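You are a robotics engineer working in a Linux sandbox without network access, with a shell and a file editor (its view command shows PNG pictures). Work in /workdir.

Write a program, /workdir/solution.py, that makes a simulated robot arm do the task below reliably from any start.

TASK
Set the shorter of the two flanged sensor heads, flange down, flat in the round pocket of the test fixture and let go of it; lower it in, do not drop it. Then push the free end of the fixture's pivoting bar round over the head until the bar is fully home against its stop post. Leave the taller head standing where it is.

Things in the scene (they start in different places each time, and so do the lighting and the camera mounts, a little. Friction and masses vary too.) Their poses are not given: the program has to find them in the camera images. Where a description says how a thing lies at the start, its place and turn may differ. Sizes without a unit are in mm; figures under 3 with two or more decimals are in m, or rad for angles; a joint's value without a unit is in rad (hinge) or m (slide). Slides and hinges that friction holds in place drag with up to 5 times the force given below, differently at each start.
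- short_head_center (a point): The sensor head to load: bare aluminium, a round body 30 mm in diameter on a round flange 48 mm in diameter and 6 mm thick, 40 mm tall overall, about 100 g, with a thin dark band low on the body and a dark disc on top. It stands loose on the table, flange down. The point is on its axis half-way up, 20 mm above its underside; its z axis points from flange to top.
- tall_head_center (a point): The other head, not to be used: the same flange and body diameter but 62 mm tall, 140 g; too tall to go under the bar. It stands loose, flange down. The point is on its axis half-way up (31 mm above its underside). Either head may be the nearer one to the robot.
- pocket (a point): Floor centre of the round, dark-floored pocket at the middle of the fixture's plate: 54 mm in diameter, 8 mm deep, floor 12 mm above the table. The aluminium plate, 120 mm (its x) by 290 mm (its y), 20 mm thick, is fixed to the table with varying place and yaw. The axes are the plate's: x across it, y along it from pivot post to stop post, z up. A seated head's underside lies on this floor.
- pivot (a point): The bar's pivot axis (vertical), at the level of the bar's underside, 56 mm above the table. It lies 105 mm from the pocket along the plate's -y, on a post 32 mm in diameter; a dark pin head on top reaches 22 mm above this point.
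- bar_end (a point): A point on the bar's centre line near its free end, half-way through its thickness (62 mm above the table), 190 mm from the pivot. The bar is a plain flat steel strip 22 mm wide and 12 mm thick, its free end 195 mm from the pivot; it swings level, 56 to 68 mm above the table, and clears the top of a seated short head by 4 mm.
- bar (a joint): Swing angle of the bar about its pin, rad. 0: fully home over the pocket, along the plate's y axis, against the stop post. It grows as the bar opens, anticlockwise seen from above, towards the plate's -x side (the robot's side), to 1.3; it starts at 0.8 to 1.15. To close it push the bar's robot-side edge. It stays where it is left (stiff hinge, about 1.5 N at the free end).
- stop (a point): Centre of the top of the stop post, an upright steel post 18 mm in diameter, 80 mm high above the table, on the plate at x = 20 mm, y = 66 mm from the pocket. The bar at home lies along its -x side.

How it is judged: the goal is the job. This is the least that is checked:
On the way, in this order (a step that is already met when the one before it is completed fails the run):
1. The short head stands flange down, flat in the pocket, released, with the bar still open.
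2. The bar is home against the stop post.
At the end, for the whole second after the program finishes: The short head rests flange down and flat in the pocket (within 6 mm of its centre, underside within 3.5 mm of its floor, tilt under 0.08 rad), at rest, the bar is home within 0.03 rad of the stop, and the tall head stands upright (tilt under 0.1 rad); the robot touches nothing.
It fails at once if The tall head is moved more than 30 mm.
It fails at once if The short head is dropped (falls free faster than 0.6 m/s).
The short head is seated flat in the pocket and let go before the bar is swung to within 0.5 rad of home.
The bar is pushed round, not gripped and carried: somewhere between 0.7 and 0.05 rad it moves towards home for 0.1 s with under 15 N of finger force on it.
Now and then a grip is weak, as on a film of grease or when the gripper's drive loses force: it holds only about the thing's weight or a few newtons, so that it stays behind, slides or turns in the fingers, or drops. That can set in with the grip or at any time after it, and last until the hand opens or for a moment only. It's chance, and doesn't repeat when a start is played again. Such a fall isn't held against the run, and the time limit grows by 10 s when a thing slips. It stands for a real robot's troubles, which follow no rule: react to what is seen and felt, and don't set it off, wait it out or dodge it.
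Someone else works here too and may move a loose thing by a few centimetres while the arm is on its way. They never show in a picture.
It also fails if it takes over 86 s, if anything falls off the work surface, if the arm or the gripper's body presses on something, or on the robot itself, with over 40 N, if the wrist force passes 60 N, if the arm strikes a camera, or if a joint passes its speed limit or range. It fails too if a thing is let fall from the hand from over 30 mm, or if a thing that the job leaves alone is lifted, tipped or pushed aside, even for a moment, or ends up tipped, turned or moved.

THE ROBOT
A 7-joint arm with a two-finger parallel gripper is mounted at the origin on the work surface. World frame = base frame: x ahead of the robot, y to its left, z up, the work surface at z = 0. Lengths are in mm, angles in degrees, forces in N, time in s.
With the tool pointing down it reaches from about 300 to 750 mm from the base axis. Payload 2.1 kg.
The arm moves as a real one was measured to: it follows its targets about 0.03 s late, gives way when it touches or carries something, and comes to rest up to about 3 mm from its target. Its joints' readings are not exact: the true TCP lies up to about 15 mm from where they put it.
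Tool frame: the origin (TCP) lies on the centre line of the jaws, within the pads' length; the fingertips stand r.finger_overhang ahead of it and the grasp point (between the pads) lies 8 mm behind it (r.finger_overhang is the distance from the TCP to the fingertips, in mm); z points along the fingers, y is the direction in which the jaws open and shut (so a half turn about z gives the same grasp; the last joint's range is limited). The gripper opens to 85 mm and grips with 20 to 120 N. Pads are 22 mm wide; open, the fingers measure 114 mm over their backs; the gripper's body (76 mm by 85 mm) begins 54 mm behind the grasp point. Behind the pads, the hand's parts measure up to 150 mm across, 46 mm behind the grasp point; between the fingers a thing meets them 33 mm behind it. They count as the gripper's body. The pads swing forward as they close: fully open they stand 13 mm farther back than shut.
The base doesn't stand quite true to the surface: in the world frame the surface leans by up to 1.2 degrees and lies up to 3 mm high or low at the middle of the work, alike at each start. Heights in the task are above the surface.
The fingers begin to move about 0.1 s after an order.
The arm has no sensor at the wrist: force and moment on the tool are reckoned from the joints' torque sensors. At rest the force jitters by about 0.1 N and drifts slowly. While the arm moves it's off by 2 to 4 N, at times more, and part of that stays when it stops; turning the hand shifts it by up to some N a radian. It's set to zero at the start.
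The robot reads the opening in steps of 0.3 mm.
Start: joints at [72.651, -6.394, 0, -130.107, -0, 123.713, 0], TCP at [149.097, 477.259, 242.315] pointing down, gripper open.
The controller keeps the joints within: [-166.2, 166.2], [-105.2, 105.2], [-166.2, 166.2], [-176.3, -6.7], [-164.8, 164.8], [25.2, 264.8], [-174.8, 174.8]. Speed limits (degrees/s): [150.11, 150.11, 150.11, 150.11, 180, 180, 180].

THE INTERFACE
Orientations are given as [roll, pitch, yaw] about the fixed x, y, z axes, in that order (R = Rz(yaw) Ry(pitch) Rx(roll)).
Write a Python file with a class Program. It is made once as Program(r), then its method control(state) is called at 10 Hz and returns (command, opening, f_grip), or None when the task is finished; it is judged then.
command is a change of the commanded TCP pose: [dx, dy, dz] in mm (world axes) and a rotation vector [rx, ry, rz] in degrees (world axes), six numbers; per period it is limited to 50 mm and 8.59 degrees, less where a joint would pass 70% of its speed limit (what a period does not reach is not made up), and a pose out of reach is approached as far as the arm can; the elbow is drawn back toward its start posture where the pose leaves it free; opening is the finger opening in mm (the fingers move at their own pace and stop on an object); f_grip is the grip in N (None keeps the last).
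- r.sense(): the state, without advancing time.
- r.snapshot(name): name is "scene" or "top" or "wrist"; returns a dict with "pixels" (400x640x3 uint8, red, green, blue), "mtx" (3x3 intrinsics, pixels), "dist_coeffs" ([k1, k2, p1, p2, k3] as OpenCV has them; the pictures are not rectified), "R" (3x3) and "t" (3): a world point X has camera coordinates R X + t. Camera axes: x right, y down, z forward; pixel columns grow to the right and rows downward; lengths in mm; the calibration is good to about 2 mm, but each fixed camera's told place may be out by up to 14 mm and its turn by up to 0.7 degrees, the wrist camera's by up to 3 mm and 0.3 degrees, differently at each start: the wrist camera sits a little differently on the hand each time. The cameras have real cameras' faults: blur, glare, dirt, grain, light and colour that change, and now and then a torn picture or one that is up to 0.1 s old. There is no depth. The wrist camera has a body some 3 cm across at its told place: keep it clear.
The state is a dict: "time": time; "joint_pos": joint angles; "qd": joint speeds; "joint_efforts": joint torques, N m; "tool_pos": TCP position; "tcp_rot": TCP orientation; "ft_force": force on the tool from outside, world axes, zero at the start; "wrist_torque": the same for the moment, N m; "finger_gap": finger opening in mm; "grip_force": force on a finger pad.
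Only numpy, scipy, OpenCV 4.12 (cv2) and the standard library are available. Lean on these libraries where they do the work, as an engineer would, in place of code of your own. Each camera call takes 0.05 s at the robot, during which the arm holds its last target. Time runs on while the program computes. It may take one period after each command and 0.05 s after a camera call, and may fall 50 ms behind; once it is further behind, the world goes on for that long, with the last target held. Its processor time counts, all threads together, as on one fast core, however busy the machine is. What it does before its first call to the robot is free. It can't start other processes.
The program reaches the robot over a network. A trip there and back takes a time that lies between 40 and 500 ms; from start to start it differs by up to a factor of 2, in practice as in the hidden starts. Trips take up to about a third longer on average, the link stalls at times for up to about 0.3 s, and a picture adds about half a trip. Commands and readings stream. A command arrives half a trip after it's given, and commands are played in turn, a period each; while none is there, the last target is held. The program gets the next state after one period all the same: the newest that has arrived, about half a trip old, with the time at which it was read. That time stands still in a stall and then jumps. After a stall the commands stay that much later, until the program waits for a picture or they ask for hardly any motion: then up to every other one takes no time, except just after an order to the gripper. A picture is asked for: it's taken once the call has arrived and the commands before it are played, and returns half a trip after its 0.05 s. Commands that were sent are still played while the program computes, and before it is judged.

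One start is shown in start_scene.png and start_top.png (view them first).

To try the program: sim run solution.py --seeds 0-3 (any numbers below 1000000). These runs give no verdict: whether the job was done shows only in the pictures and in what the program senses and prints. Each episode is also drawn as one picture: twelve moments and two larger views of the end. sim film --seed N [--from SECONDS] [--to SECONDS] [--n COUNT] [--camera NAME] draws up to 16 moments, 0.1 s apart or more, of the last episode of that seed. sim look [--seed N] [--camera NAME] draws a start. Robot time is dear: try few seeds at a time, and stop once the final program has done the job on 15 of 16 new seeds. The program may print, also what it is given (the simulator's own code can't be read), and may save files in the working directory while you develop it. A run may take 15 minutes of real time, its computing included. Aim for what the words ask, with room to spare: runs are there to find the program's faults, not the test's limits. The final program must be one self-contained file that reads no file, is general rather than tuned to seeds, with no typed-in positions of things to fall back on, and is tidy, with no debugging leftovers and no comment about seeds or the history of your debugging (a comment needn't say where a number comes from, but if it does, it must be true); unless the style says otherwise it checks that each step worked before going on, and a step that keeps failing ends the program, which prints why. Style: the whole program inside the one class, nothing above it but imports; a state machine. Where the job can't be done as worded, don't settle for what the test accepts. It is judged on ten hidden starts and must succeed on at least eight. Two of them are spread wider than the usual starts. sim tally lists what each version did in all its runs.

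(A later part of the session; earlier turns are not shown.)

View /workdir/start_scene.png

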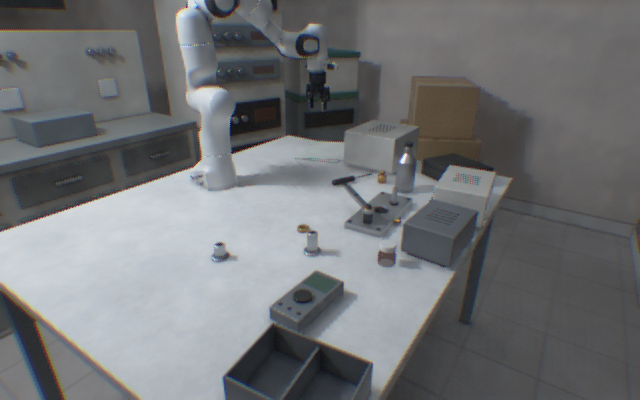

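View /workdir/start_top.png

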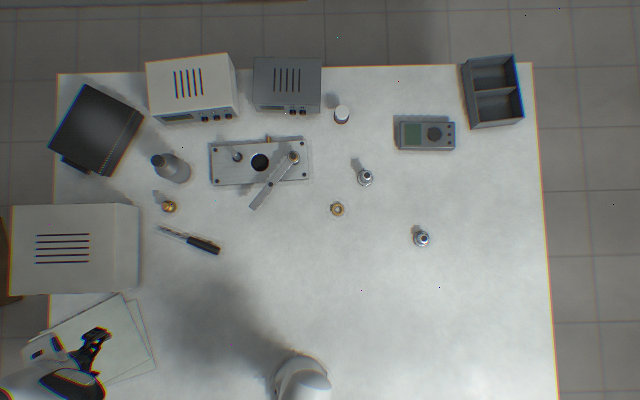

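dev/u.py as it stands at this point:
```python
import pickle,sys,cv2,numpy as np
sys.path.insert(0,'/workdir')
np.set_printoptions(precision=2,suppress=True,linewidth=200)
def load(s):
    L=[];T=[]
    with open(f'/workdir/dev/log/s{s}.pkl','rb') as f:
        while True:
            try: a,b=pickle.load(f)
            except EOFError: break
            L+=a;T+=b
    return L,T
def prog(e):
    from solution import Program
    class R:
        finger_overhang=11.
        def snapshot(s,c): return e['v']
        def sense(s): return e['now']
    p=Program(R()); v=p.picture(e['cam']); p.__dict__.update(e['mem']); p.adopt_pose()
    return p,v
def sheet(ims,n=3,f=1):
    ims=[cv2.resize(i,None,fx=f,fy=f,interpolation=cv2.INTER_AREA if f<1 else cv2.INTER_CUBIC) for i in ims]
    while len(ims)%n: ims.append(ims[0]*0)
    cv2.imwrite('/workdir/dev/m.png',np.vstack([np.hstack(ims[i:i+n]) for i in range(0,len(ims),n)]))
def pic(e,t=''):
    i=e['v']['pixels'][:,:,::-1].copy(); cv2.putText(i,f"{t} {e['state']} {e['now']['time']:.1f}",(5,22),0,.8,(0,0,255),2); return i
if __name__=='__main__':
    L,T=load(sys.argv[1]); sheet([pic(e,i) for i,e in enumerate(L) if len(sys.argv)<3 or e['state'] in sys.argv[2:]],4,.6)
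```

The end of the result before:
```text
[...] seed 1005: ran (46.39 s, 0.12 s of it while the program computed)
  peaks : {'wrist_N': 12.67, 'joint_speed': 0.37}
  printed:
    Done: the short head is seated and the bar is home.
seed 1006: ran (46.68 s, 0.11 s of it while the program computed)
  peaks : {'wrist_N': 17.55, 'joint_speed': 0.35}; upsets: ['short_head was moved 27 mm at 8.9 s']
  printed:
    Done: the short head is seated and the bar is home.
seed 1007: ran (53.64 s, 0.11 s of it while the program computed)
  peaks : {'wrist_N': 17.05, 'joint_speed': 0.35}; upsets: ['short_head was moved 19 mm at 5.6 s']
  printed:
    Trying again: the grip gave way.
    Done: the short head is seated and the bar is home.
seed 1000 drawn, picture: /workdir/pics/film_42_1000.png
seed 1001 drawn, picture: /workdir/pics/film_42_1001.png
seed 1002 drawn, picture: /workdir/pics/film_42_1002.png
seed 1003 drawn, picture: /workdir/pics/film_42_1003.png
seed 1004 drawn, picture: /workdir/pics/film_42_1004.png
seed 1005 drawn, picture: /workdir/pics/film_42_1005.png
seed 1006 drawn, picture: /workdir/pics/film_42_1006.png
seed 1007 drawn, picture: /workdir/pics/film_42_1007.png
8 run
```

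```bash
cd /workdir/dev; python3 -c "
from u import *
sheet([cv2.imread(f'../pics/film_42_{s}.png')[690:1000] for s in range(1000,1008)],2,.83)"
```

View /workdir/dev/m.png

View /workdir/pics/film_42_1001.png

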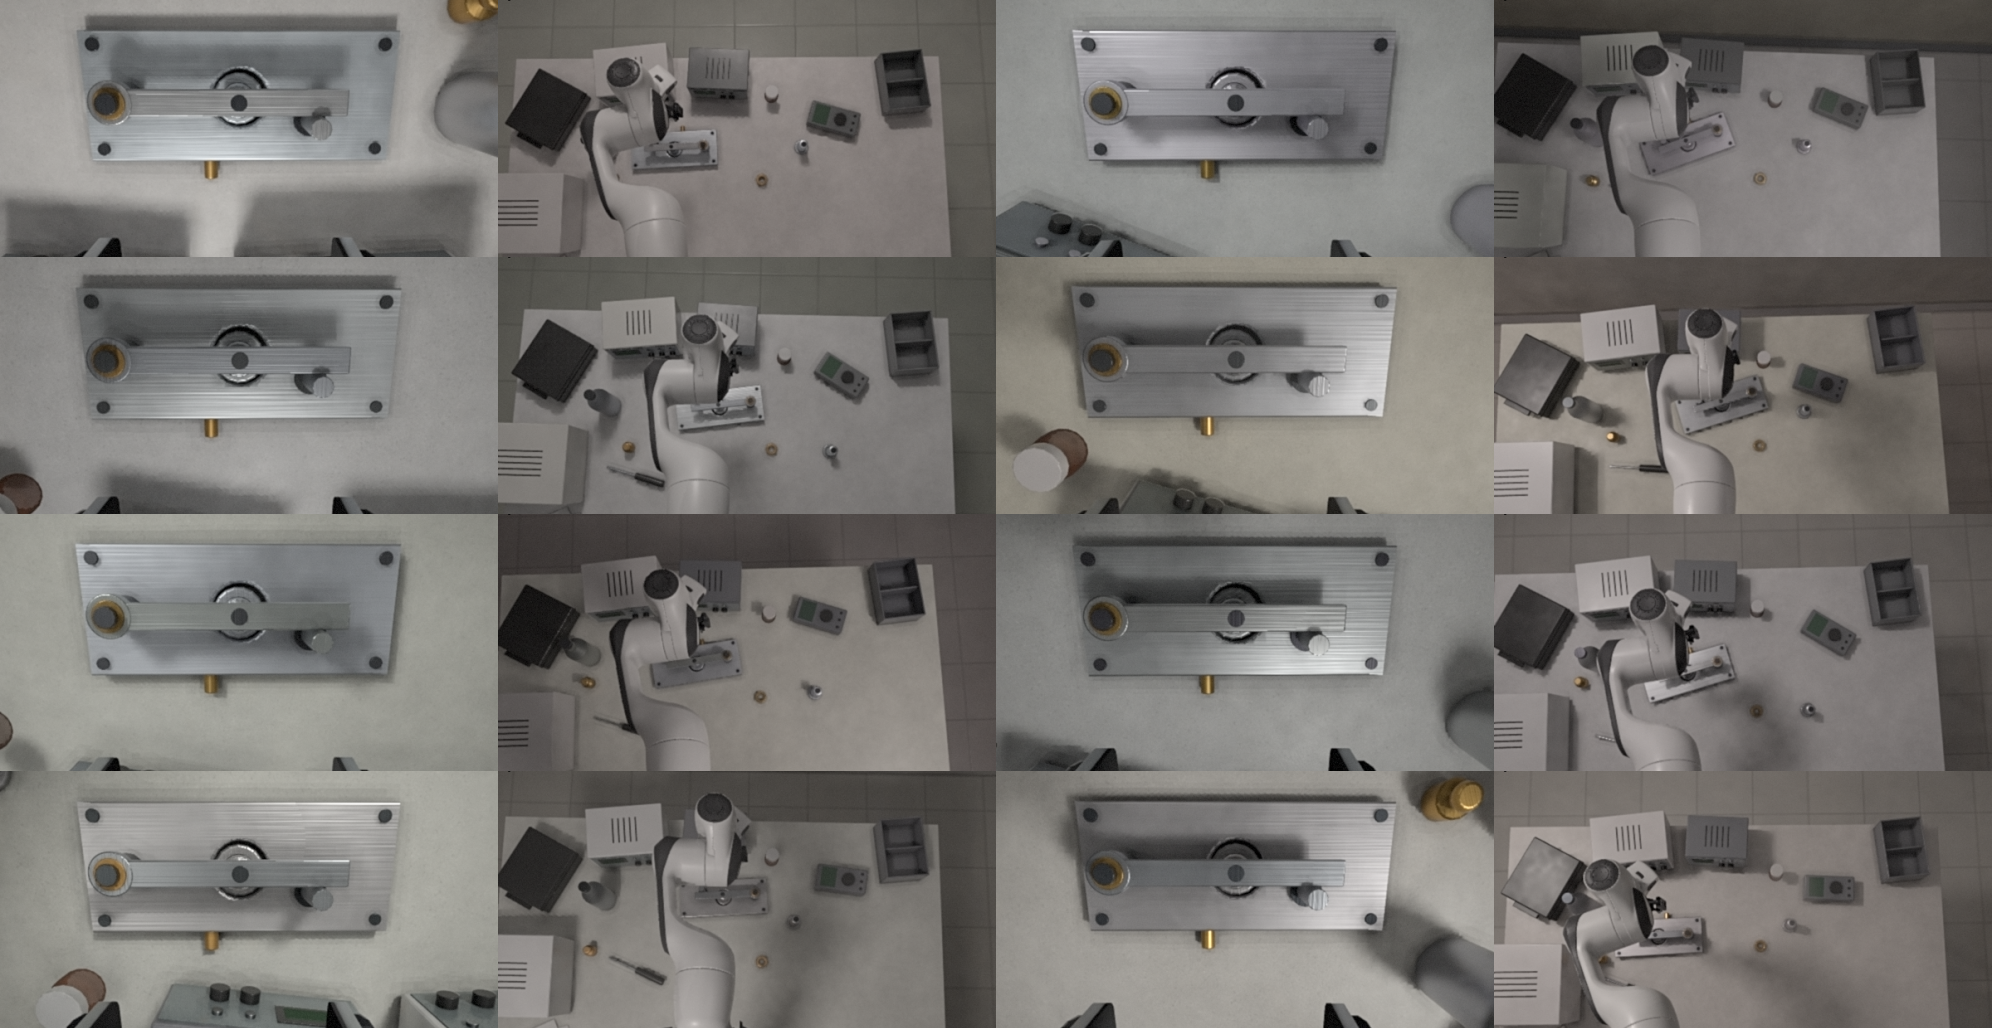

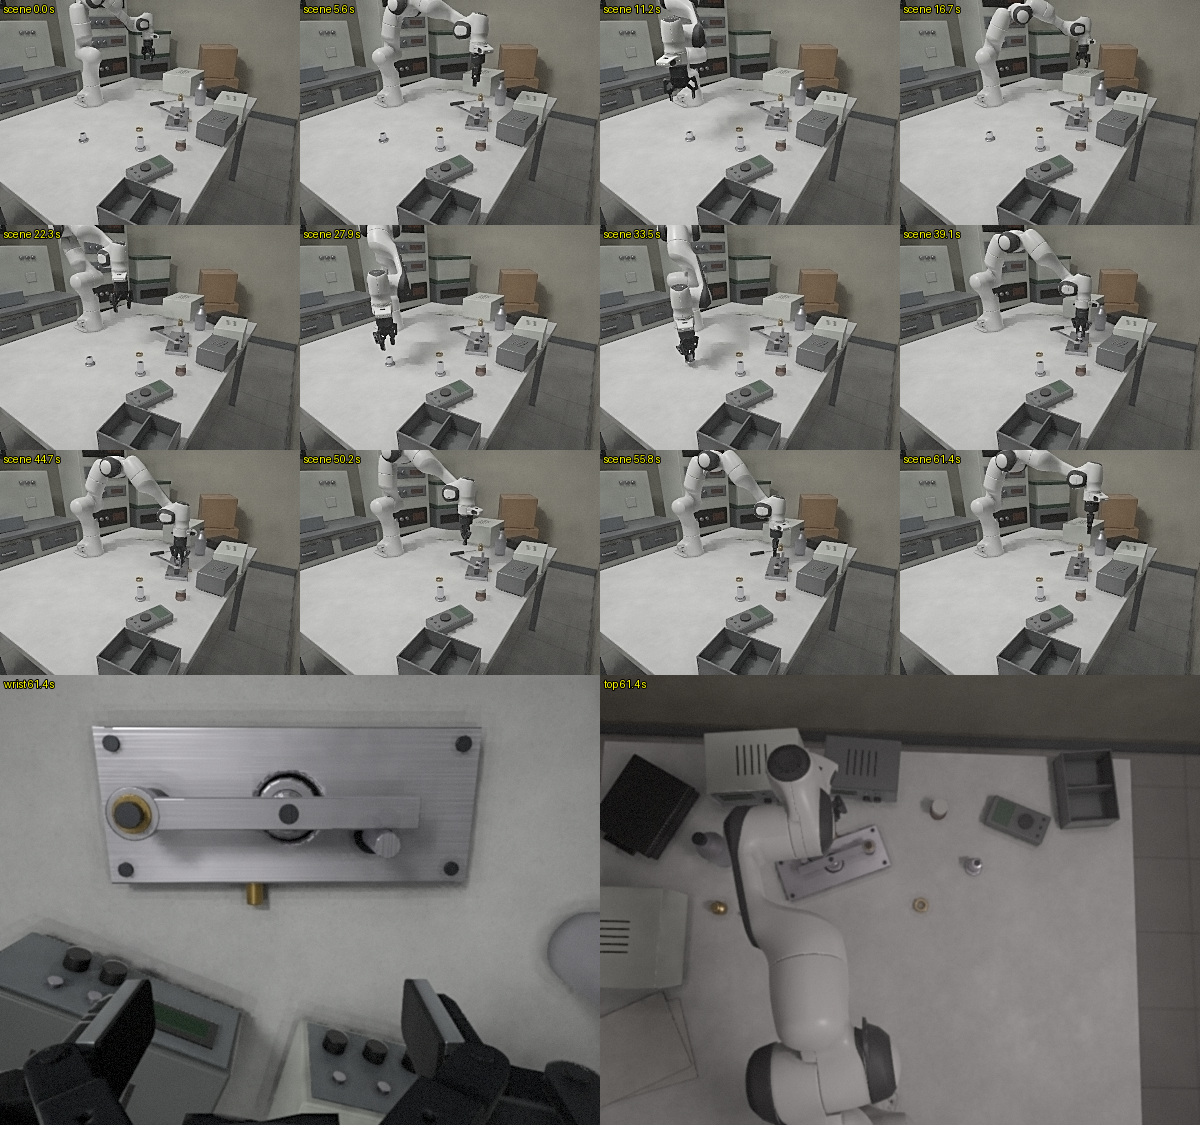

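```bash
cd /workdir; sim run solution.py --seeds 1008-1015 | sed 's/(forces smoothed.*limit)//'; cd dev; python3 -c "
from u import *
import glob
sheet([cv2.imread(glob.glob(f'../pics/film_*_{s}.png')[0])[690:1000] for s in range(1008,1016)],2,.83)"; cd ..; sim tally
```

View /workdir/dev/m.png

```bash
cd /workdir; sed -n '/def check_seat/,/def fan/p' solution.py; awk 'length>120' solution.py; grep -n -i -E "seed|debug|open\(" solution.py
```

```text
seed 1008: stopped at 86.00 s: out of time (86.0 s, 0.33 s of it while the program computed)
  peaks : {'wrist_N': 4.83, 'joint_speed': 0.31}; upsets: ['short_head was moved 19 mm at 6.7 s']
  printed:
    Trying again: a short and a tall head could not be told apart.
    Trying again: a short and a tall head could not be told apart.
seed 1009: ran (53.53 s, 0.12 s of it while the program computed)
  peaks : {'wrist_N': 17.03, 'joint_speed': 0.37}; upsets: ['short_head was moved 32 mm at 6.1 s']
  printed:
    Trying again: the grip gave way.
    Done: the short head is seated and the bar is home.
seed 1010: ran (46.21 s, 0.12 s of it while the program computed)
  peaks : {'wrist_N': 11.83, 'joint_speed': 0.39}
  printed:
    Done: the short head is seated and the bar is home.
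seed 1011: ran (54.2 s, 0.12 s of it while the program computed)
  peaks : {'wrist_N': 12.61, 'joint_speed': 0.38}; upsets: ['short_head was moved 32 mm at 10.4 s']
  printed:
    Trying again: the head's measured place does not settle.
    Done: the short head is seated and the bar is home.
seed 1012: ran (49.53 s, 0.09 s of it while the program computed)
  peaks : {'wrist_N': 17.72, 'joint_speed': 0.37}
  printed:
    Done: the short head is seated and the bar is home.
seed 1013: ran (47.74 s, 0.11 s of it while the program computed)
  peaks : {'wrist_N': 17.04, 'joint_speed': 0.34}; upsets: ['short_head was moved 30 mm at 6.9 s']
  printed:
    Done: the short head is seated and the bar is home.
seed 1014: ran (49.45 s, 0.12 s of it while the program computed)
  peaks : {'wrist_N': 13.25, 'joint_speed': 0.33}
  printed:
    Done: the short head is seated and the bar is home.
seed 1015: ran (45.65 s, 0.11 s of it while the program computed)
  peaks : {'wrist_N': 12.42, 'joint_speed': 0.35}; upsets: ['short_head was moved 29 mm at 7.8 s']
  printed:
    Done: the short head is seated and the bar is home.
seed 1008 drawn, picture: /workdir/pics/film_50_1008.png
seed 1009 drawn, picture: /workdir/pics/film_50_1009.png
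seed 1010 drawn, picture: /workdir/pics/film_50_1010.png
seed 1011 drawn, picture: /workdir/pics/film_50_1011.png
seed 1012 drawn, picture: /workdir/pics/film_50_1012.png
seed 1013 drawn, picture: /workdir/pics/film_50_1013.png
seed 1014 drawn, picture: /workdir/pics/film_50_1014.png
seed 1015 drawn, picture: /workdir/pics/film_50_1015.png
8 run
version 1, dev/p0.py: 1 runs, on seeds 0; peak wrist force 0 N, highest fall 0 mm, largest shift of a thing to be left alone 0 mm
version 2, dev/p1.py: 1 runs, on seeds 0; peak wrist force 3 N, highest fall 0 mm, largest shift of a thing to be left alone 0 mm
version 3, dev/dbg.py: 2 runs, on seeds 1-2; peak wrist force 5 N, highest fall 0 mm, largest shift of a thing to be left alone 0 mm
version 4, dev/dbg.py: 2 runs, on seeds 1-2; peak wrist force 19 N, highest fall 1 mm, largest shift of a thing to be left alone 0 mm
version 5, dev/dbg.py: 4 runs, on seeds 0-3; peak wrist force 18 N, highest fall 0 mm, largest shift of a thing to be left alone 0 mm
version 6, dev/dbg.py: 6 runs, on seeds 4-9; peak wrist force 18 N, highest fall 0 mm, largest shift of a thing to be left alone 0 mm
version 7, dev/dbg.py: 8 runs, on seeds 10-17; peak wrist force 18 N, highest fall 0 mm, largest shift of a thing to be left alone 0 mm
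version 8, dev/dbg.py: 4 runs, on seeds 10-13; peak wrist force 15 N, highest fall 63 mm, largest shift of a thing to be left alone 0 mm
version 9, dev/dbg.py: 5 runs, on seeds 30,32,39,44,60; peak wrist force 35 N, highest fall 0 mm, largest shift of a thing to be left alone 0 mm
version 10, dev/dbg.py: 1 runs, on seeds 60; peak wrist force 15 N, highest fall 0 mm, largest shift of a thing to be left alone 0 mm
version 11, solution.py as it stands: 16 runs, on seeds 1000-1015; peak wrist force 18 N, highest fall 0 mm, largest shift of a thing to be left alone 0 mm
```

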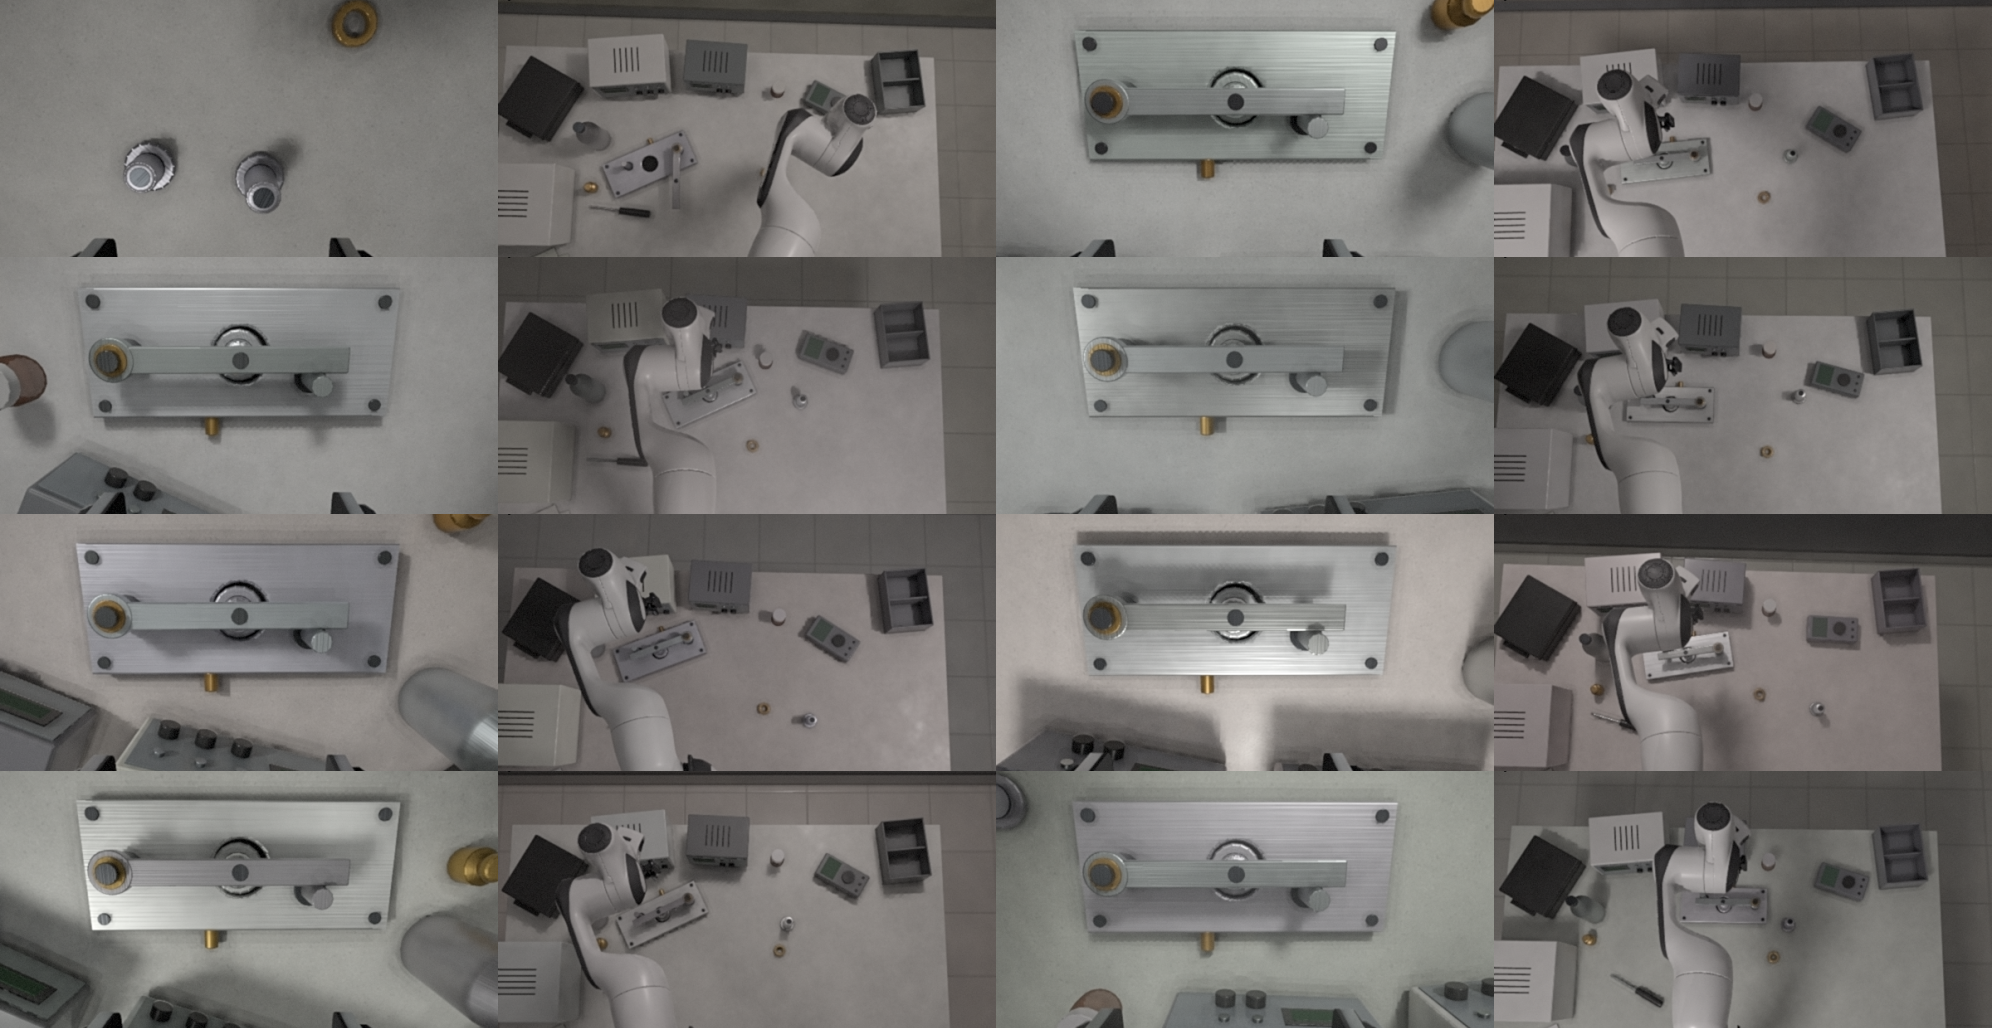

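```text
    def check_seat(self):
        """See that the head stands in the pocket with its top straight above its flange."""
        view = yield from self.overview()
        if view is None:
            return self.retry(self.check_seat, "the loaded fixture could not be measured")
        self.short = self.on_plate((0, 0), self.SHORT - self.POCKET_DEPTH)
        top = self.nearest_head(view, self.short, 40)
        flange = self.find_arc(view, self.on_plate((0, 0), self.FLANGE_TOP - self.POCKET_DEPTH),
                               self.FLANGE_R - np.array([0, 0.5, 1]), 2.2, reach=5)
        seen = [((part - self.origin) @ self.axes)[:2] for part in (top, flange) if part is not None]
        if not seen or np.linalg.norm(seen[0]) > 5.5 or np.linalg.norm(seen[0] - seen[-1]) > 3.5:
            return self.retry(self.search, "the head is not seated in the pocket")
        return self.push

    def push(self):
        """Push the bar home; if the tall head stands by its free end, first push it away from there."""
        along = self.push_radius()
        yield from self.sweep(along, 0.0 if along >= 150 else self.bar - 0.3)
        return self.check_bar

    def check_bar(self):
        """See that the bar is home."""
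        view = yield from self.overview(camera_x=-30)
        if view is None:
            return self.retry(self.check_bar, "the closed fixture could not be measured")
        if self.bar > 0.02:
            return self.retry(self.push, "the bar is not home")
        print("Done: the short head is seated and the bar is home.")
        return None

    def search(self):
        """Look round for the short head after it was moved, dropped or badly seated."""
        self.opening = self.WIDE
        here, last = self.now["tool_pos"][:2], self.short[:2]
        yield from self.move(np.r_[self.pos[:2], self.CRUISE])
        route = [here]
        for place in ((here + last) / 2, last, self.origin[:2]):
            if all(np.linalg.norm(place - other) > 70 for other in route):
                route.append(place)
        for place in route + [0.85 * place for place in route]:
            top = yield from self.measure_head(place, [self.tall], reach=160)
            if top is not None:
                self.short = top
                return self.approach
        print("Giving up: the short head is not standing anywhere in sight; it may have fallen over.")
        return self.give_up

    def give_up(self):
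        """Stop with the arm at rest."""
        yield from self.hold(2)

    # ------------------------------------------------------------------ motion

    def adopt_pose(self):
        """Reckon the next moves from where the arm has actually come to rest."""
        self.pos = np.array(self.now["tool_pos"], float)
        self.rot = Rotation.from_euler("xyz", self.now["tcp_rot"], degrees=True)

    @staticmethod
    def downward(yaw):
        return Rotation.from_euler("xyz", (np.pi, 0, yaw))

    def ramp(self, time_at_top_speed):
        """Shares of the way, one per period, with a smooth start and stop."""
        count = max(4, int(np.ceil(1.5 * time_at_top_speed / self.PERIOD)) + 2)
        u = np.arange(1, count + 1) / count
        return u * u * (3 - 2 * u)

    def step(self, pos, rot):
        command = np.r_[pos - self.pos, (rot * self.rot.inv()).as_rotvec(degrees=True)]
        self.pos, self.rot = pos, rot
        return command

    def hold(self, periods):
        for _ in range(periods):
            yield np.zeros(6)

    def move(self, goal, yaw=None, speed=320, limit=np.inf):
        """Move in a straight line; stop and return True if the force changes by more than limit."""
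        start, force = self.pos, self.now["ft_force"]
        # Blending the angles, rather than turning the shorter way, keeps the last joint in its range.
        angles = self.rot.as_euler("xyz")
        angles[0] %= 2 * np.pi
        turn = np.zeros(3) if yaw is None else (np.pi, 0, yaw) - angles
        for share in self.ramp(max(np.linalg.norm(goal - start) / speed, np.linalg.norm(turn) / 1.2)):
            yield self.step(start + share * (goal - start), Rotation.from_euler("xyz", angles + share * turn))
            if np.linalg.norm(self.now["ft_force"] - force) > limit:
                return True
        return False

    def settle(self):
        """Wait until the commands sent have been played: a picture is only taken after them."""
        yield from self.hold(2)
        self.picture("wrist")

    def creep(self, travel, limit, speed=10.0):
        """Move slowly until the arm is held up by more than limit; return where, or None if it never is."""
        line = self.pos
        yield from self.settle()
        length = np.linalg.norm(travel)
        way, past = travel / length, [self.now]
        steps = int(length / (speed * self.PERIOD))
        for count in range(steps + 6):
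            stray = self.now["tool_pos"] - line
            stray -= way * (stray @ way)
            advance = way * speed * self.PERIOD * (count < steps)
            yield self.step(self.pos + advance - 0.12 * stray, self.rot)
            past.append(self.now)
            touch = np.array(self.now["tool_pos"])
            earlier = [state for state in past if state["time"] < self.now["time"] - 0.18]
            stalled = earlier and (touch - earlier[-1]["tool_pos"]) @ way < 0.1 * speed
            if stalled and (past[0]["ft_force"] - self.now["ft_force"]) @ way > limit:
                yield self.step(self.pos - way * max((self.pos - touch) @ way - 1, 0), self.rot)
                return touch
        return None

    def fingers(self, opening):
        """Order an opening and wait until the fingers have moved and stopped."""
        self.opening = opening
        before = last = self.now
        for _ in range(25):
            yield from self.hold(1)
            gap = self.now["finger_gap"]
            stopped = self.now["time"] > last["time"] + 0.05 and abs(gap - last["finger_gap"]) < 0.2
            if abs(gap - opening) < 2 or (stopped and abs(gap - before["finger_gap"]) > 3):
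                return
            last = self.now

    def let_go(self):
        self.holding = False
        yield from self.fingers(self.AJAR)
        yield from self.move(self.pos + (0, 0, 75), speed=150)

    def sweep(self, along, angle):
        """Push the bar round to angle with the side of the shut fingers; for 0, until the post is felt."""
        level = self.BAR_TOP - self.PUSH_DEPTH + self.r.finger_overhang

        def beside(bar):
            return self.on_plate(self.on_bar(bar, along, -self.BAR_HALF - self.PAD_HALF), level)

        first, last = self.bar + 14 / along, max(angle, 5 / along)
        self.opening = 0
        yield from self.move(beside(first) + (0, 0, 50), self.plate_yaw() + self.bar)
        yield from self.settle()
        if not (yield from self.move(beside(first), speed=70, limit=12)):
            free = self.now["ft_force"]
            for share in self.ramp((first - last) * along / 90):
                bar = first + share * (last - first)
                yield self.step(beside(bar), self.downward(self.plate_yaw() + min(bar, self.bar)))
                if np.linalg.norm(self.now["ft_force"] - free) > 28:
                    break
            else:
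                if angle == 0:
                    yield from self.creep(self.axes[:, 0] * 28, limit=6)
            yield from self.move(self.pos - self.rot.apply((15, 0, 0)), speed=60)
        yield from self.move(self.pos + (0, 0, 60))
        self.opening = self.WIDE

    def look(self):
        """Come to rest and take a wrist picture."""
        yield from self.hold(3)
        view = self.picture("wrist")
        self.adopt_pose()
        return view

    def overview(self, gate=15, camera_x=-70):
        """Measure the fixture and its bar from above, changing the viewpoint if marks are hidden."""
        for shift in ((0, 0), (-25, -45), (10, 35)):
            goal = self.on_plate(np.add((camera_x + 76, 0), shift), 0)
            yield from self.move(np.r_[goal[:2], self.CRUISE], self.plate_yaw())
            view = yield from self.look()
            if self.fit_plate(view, gate) and self.fit_bar(view):
                return view
        return None

    def measure_head(self, place, known, reach=70):
        """Triangulate the top of a head near place, other than the known ones, from two pictures."""
        yaw = np.arctan2(place[1], place[0]) + 0.2
        middle = place * min(1, 690 / np.linalg.norm(place))
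        side = 55 * self.fan(yaw + np.pi / 2)
        rough = np.r_[place, self.origin[2] - self.PLATE_TOP + (self.SHORT + self.TALL) / 2]
        sightings = []
        for goal in sorted((middle + side, middle - side), key=lambda p: np.linalg.norm(p - self.pos[:2])):
            yield from self.move(np.r_[goal, self.CRUISE - 20], yaw)
            sightings.append(self.head_discs((yield from self.look()), rough, reach))
        marks = [self.on_bar(self.bar, self.DOT_ALONG), *self.SCREWS[:, :2]]
        taken = [(self.on_plate(mark, 0), 10) for mark in marks]
        taken += [(thing, 30) for thing in (*known, self.on_plate(self.PIVOT, 0), self.on_plate(self.STOP, 0))]
        found = []
        for pair in itertools.product(*sightings):
            rows = np.vstack([np.c_[np.eye(2), disc.slope] for disc in pair])
            sums = np.concatenate([disc.centre[:2] + disc.slope * disc.centre[2] for disc in pair])
            top = np.linalg.lstsq(rows, sums, rcond=None)[0]
            if (np.linalg.norm(rows @ top - sums) < 2 and abs(top[2] - rough[2]) < 28
                    and all(np.linalg.norm((thing - top)[:2]) > room for thing, room in taken)):
                found.append((sum(disc.score for disc in pair) - np.linalg.norm(top[:2] - place) / (2 * reach), top))
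        return max(found, key=lambda head: head[0])[1] if found else None

    # ---------------------------------------------------------------- geometry

    def held_base(self):
        return self.pos + self.rot.apply(self.in_hand)

    def carry_height(self):
        return self.origin[2] + self.CARRY + self.in_hand[2]

    def plate_yaw(self):
        return np.arctan2(self.axes[1, 0], self.axes[0, 0])

    def on_plate(self, xy, z):
        return self.origin + self.axes @ np.r_[xy, z]

    def on_bar(self, angle, along, across=0.0):
        """Plate x, y of a point that turns with the bar; across is positive towards home."""
        cos, sin = np.cos(angle), np.sin(angle)
        return self.PIVOT + (across * cos - along * sin, across * sin + along * cos)

    @staticmethod
    def fan(angles):
```

```bash
cd /workdir; a=$(sim film --seed 1008 --from 7 --to 12 --n 8 --camera wrist | awk '{print $2}'); b=$(sim film --seed 1011 --from 9 --to 23 --n 9 --camera wrist | awk '{print $2}'); python3 -c "
import cv2,numpy as np
cv2.imwrite('dev/m.png',cv2.resize(np.hstack([cv2.imread('$a'),cv2.imread('$b')]),None,fx=.83,fy=.83,interpolation=cv2.INTER_AREA))"; rm -rf __pycache__
```

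View /workdir/dev/m.png

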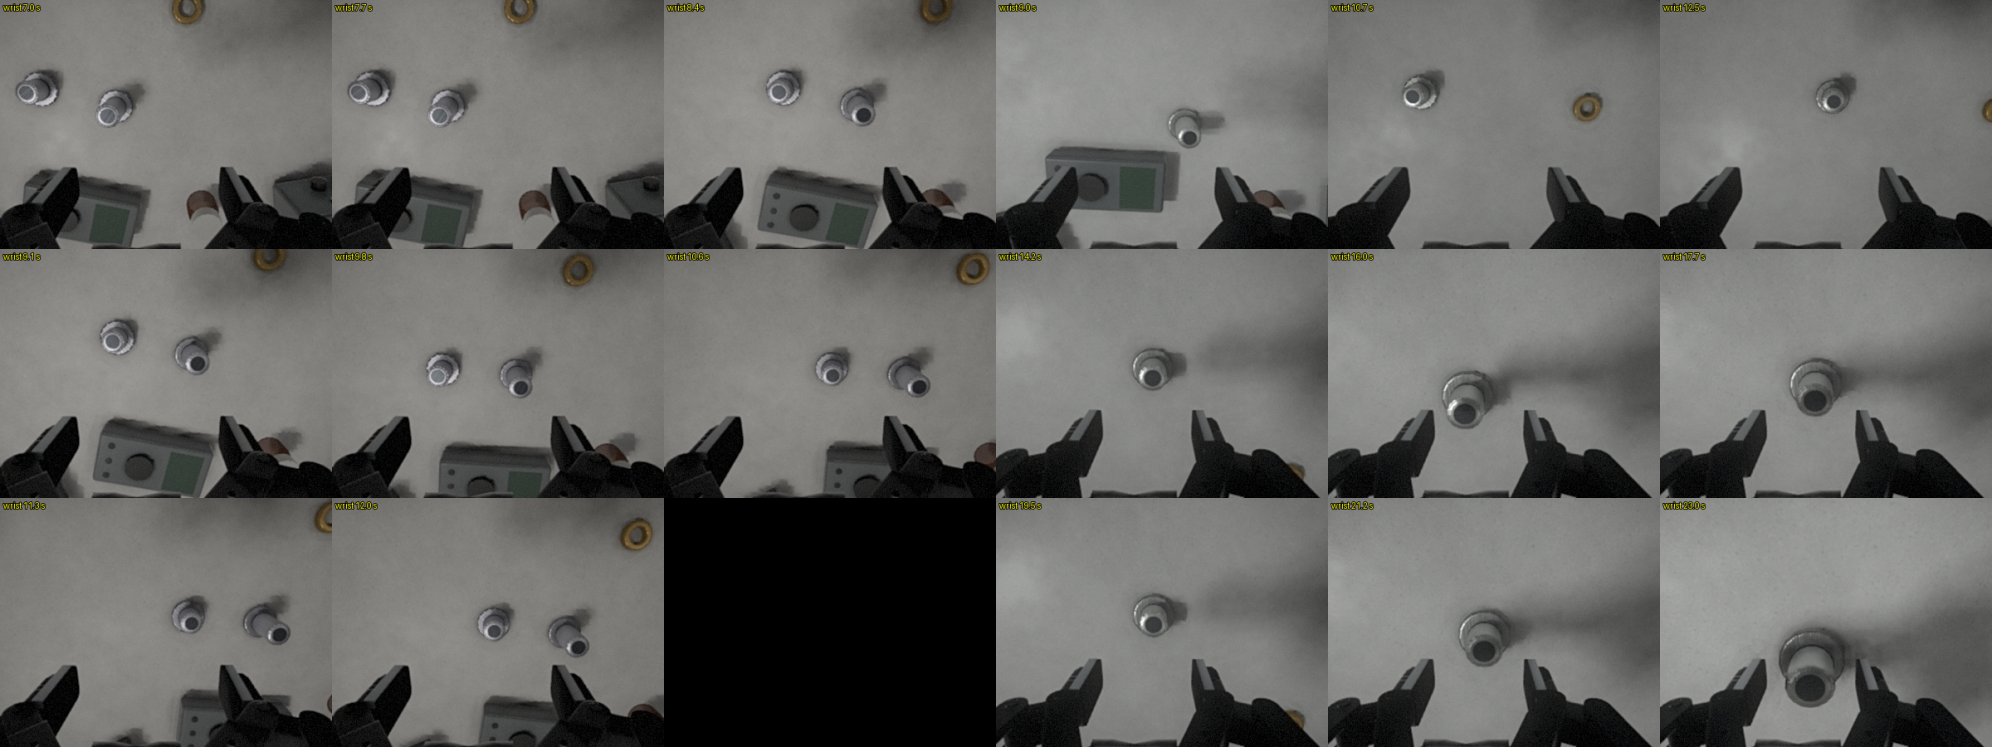

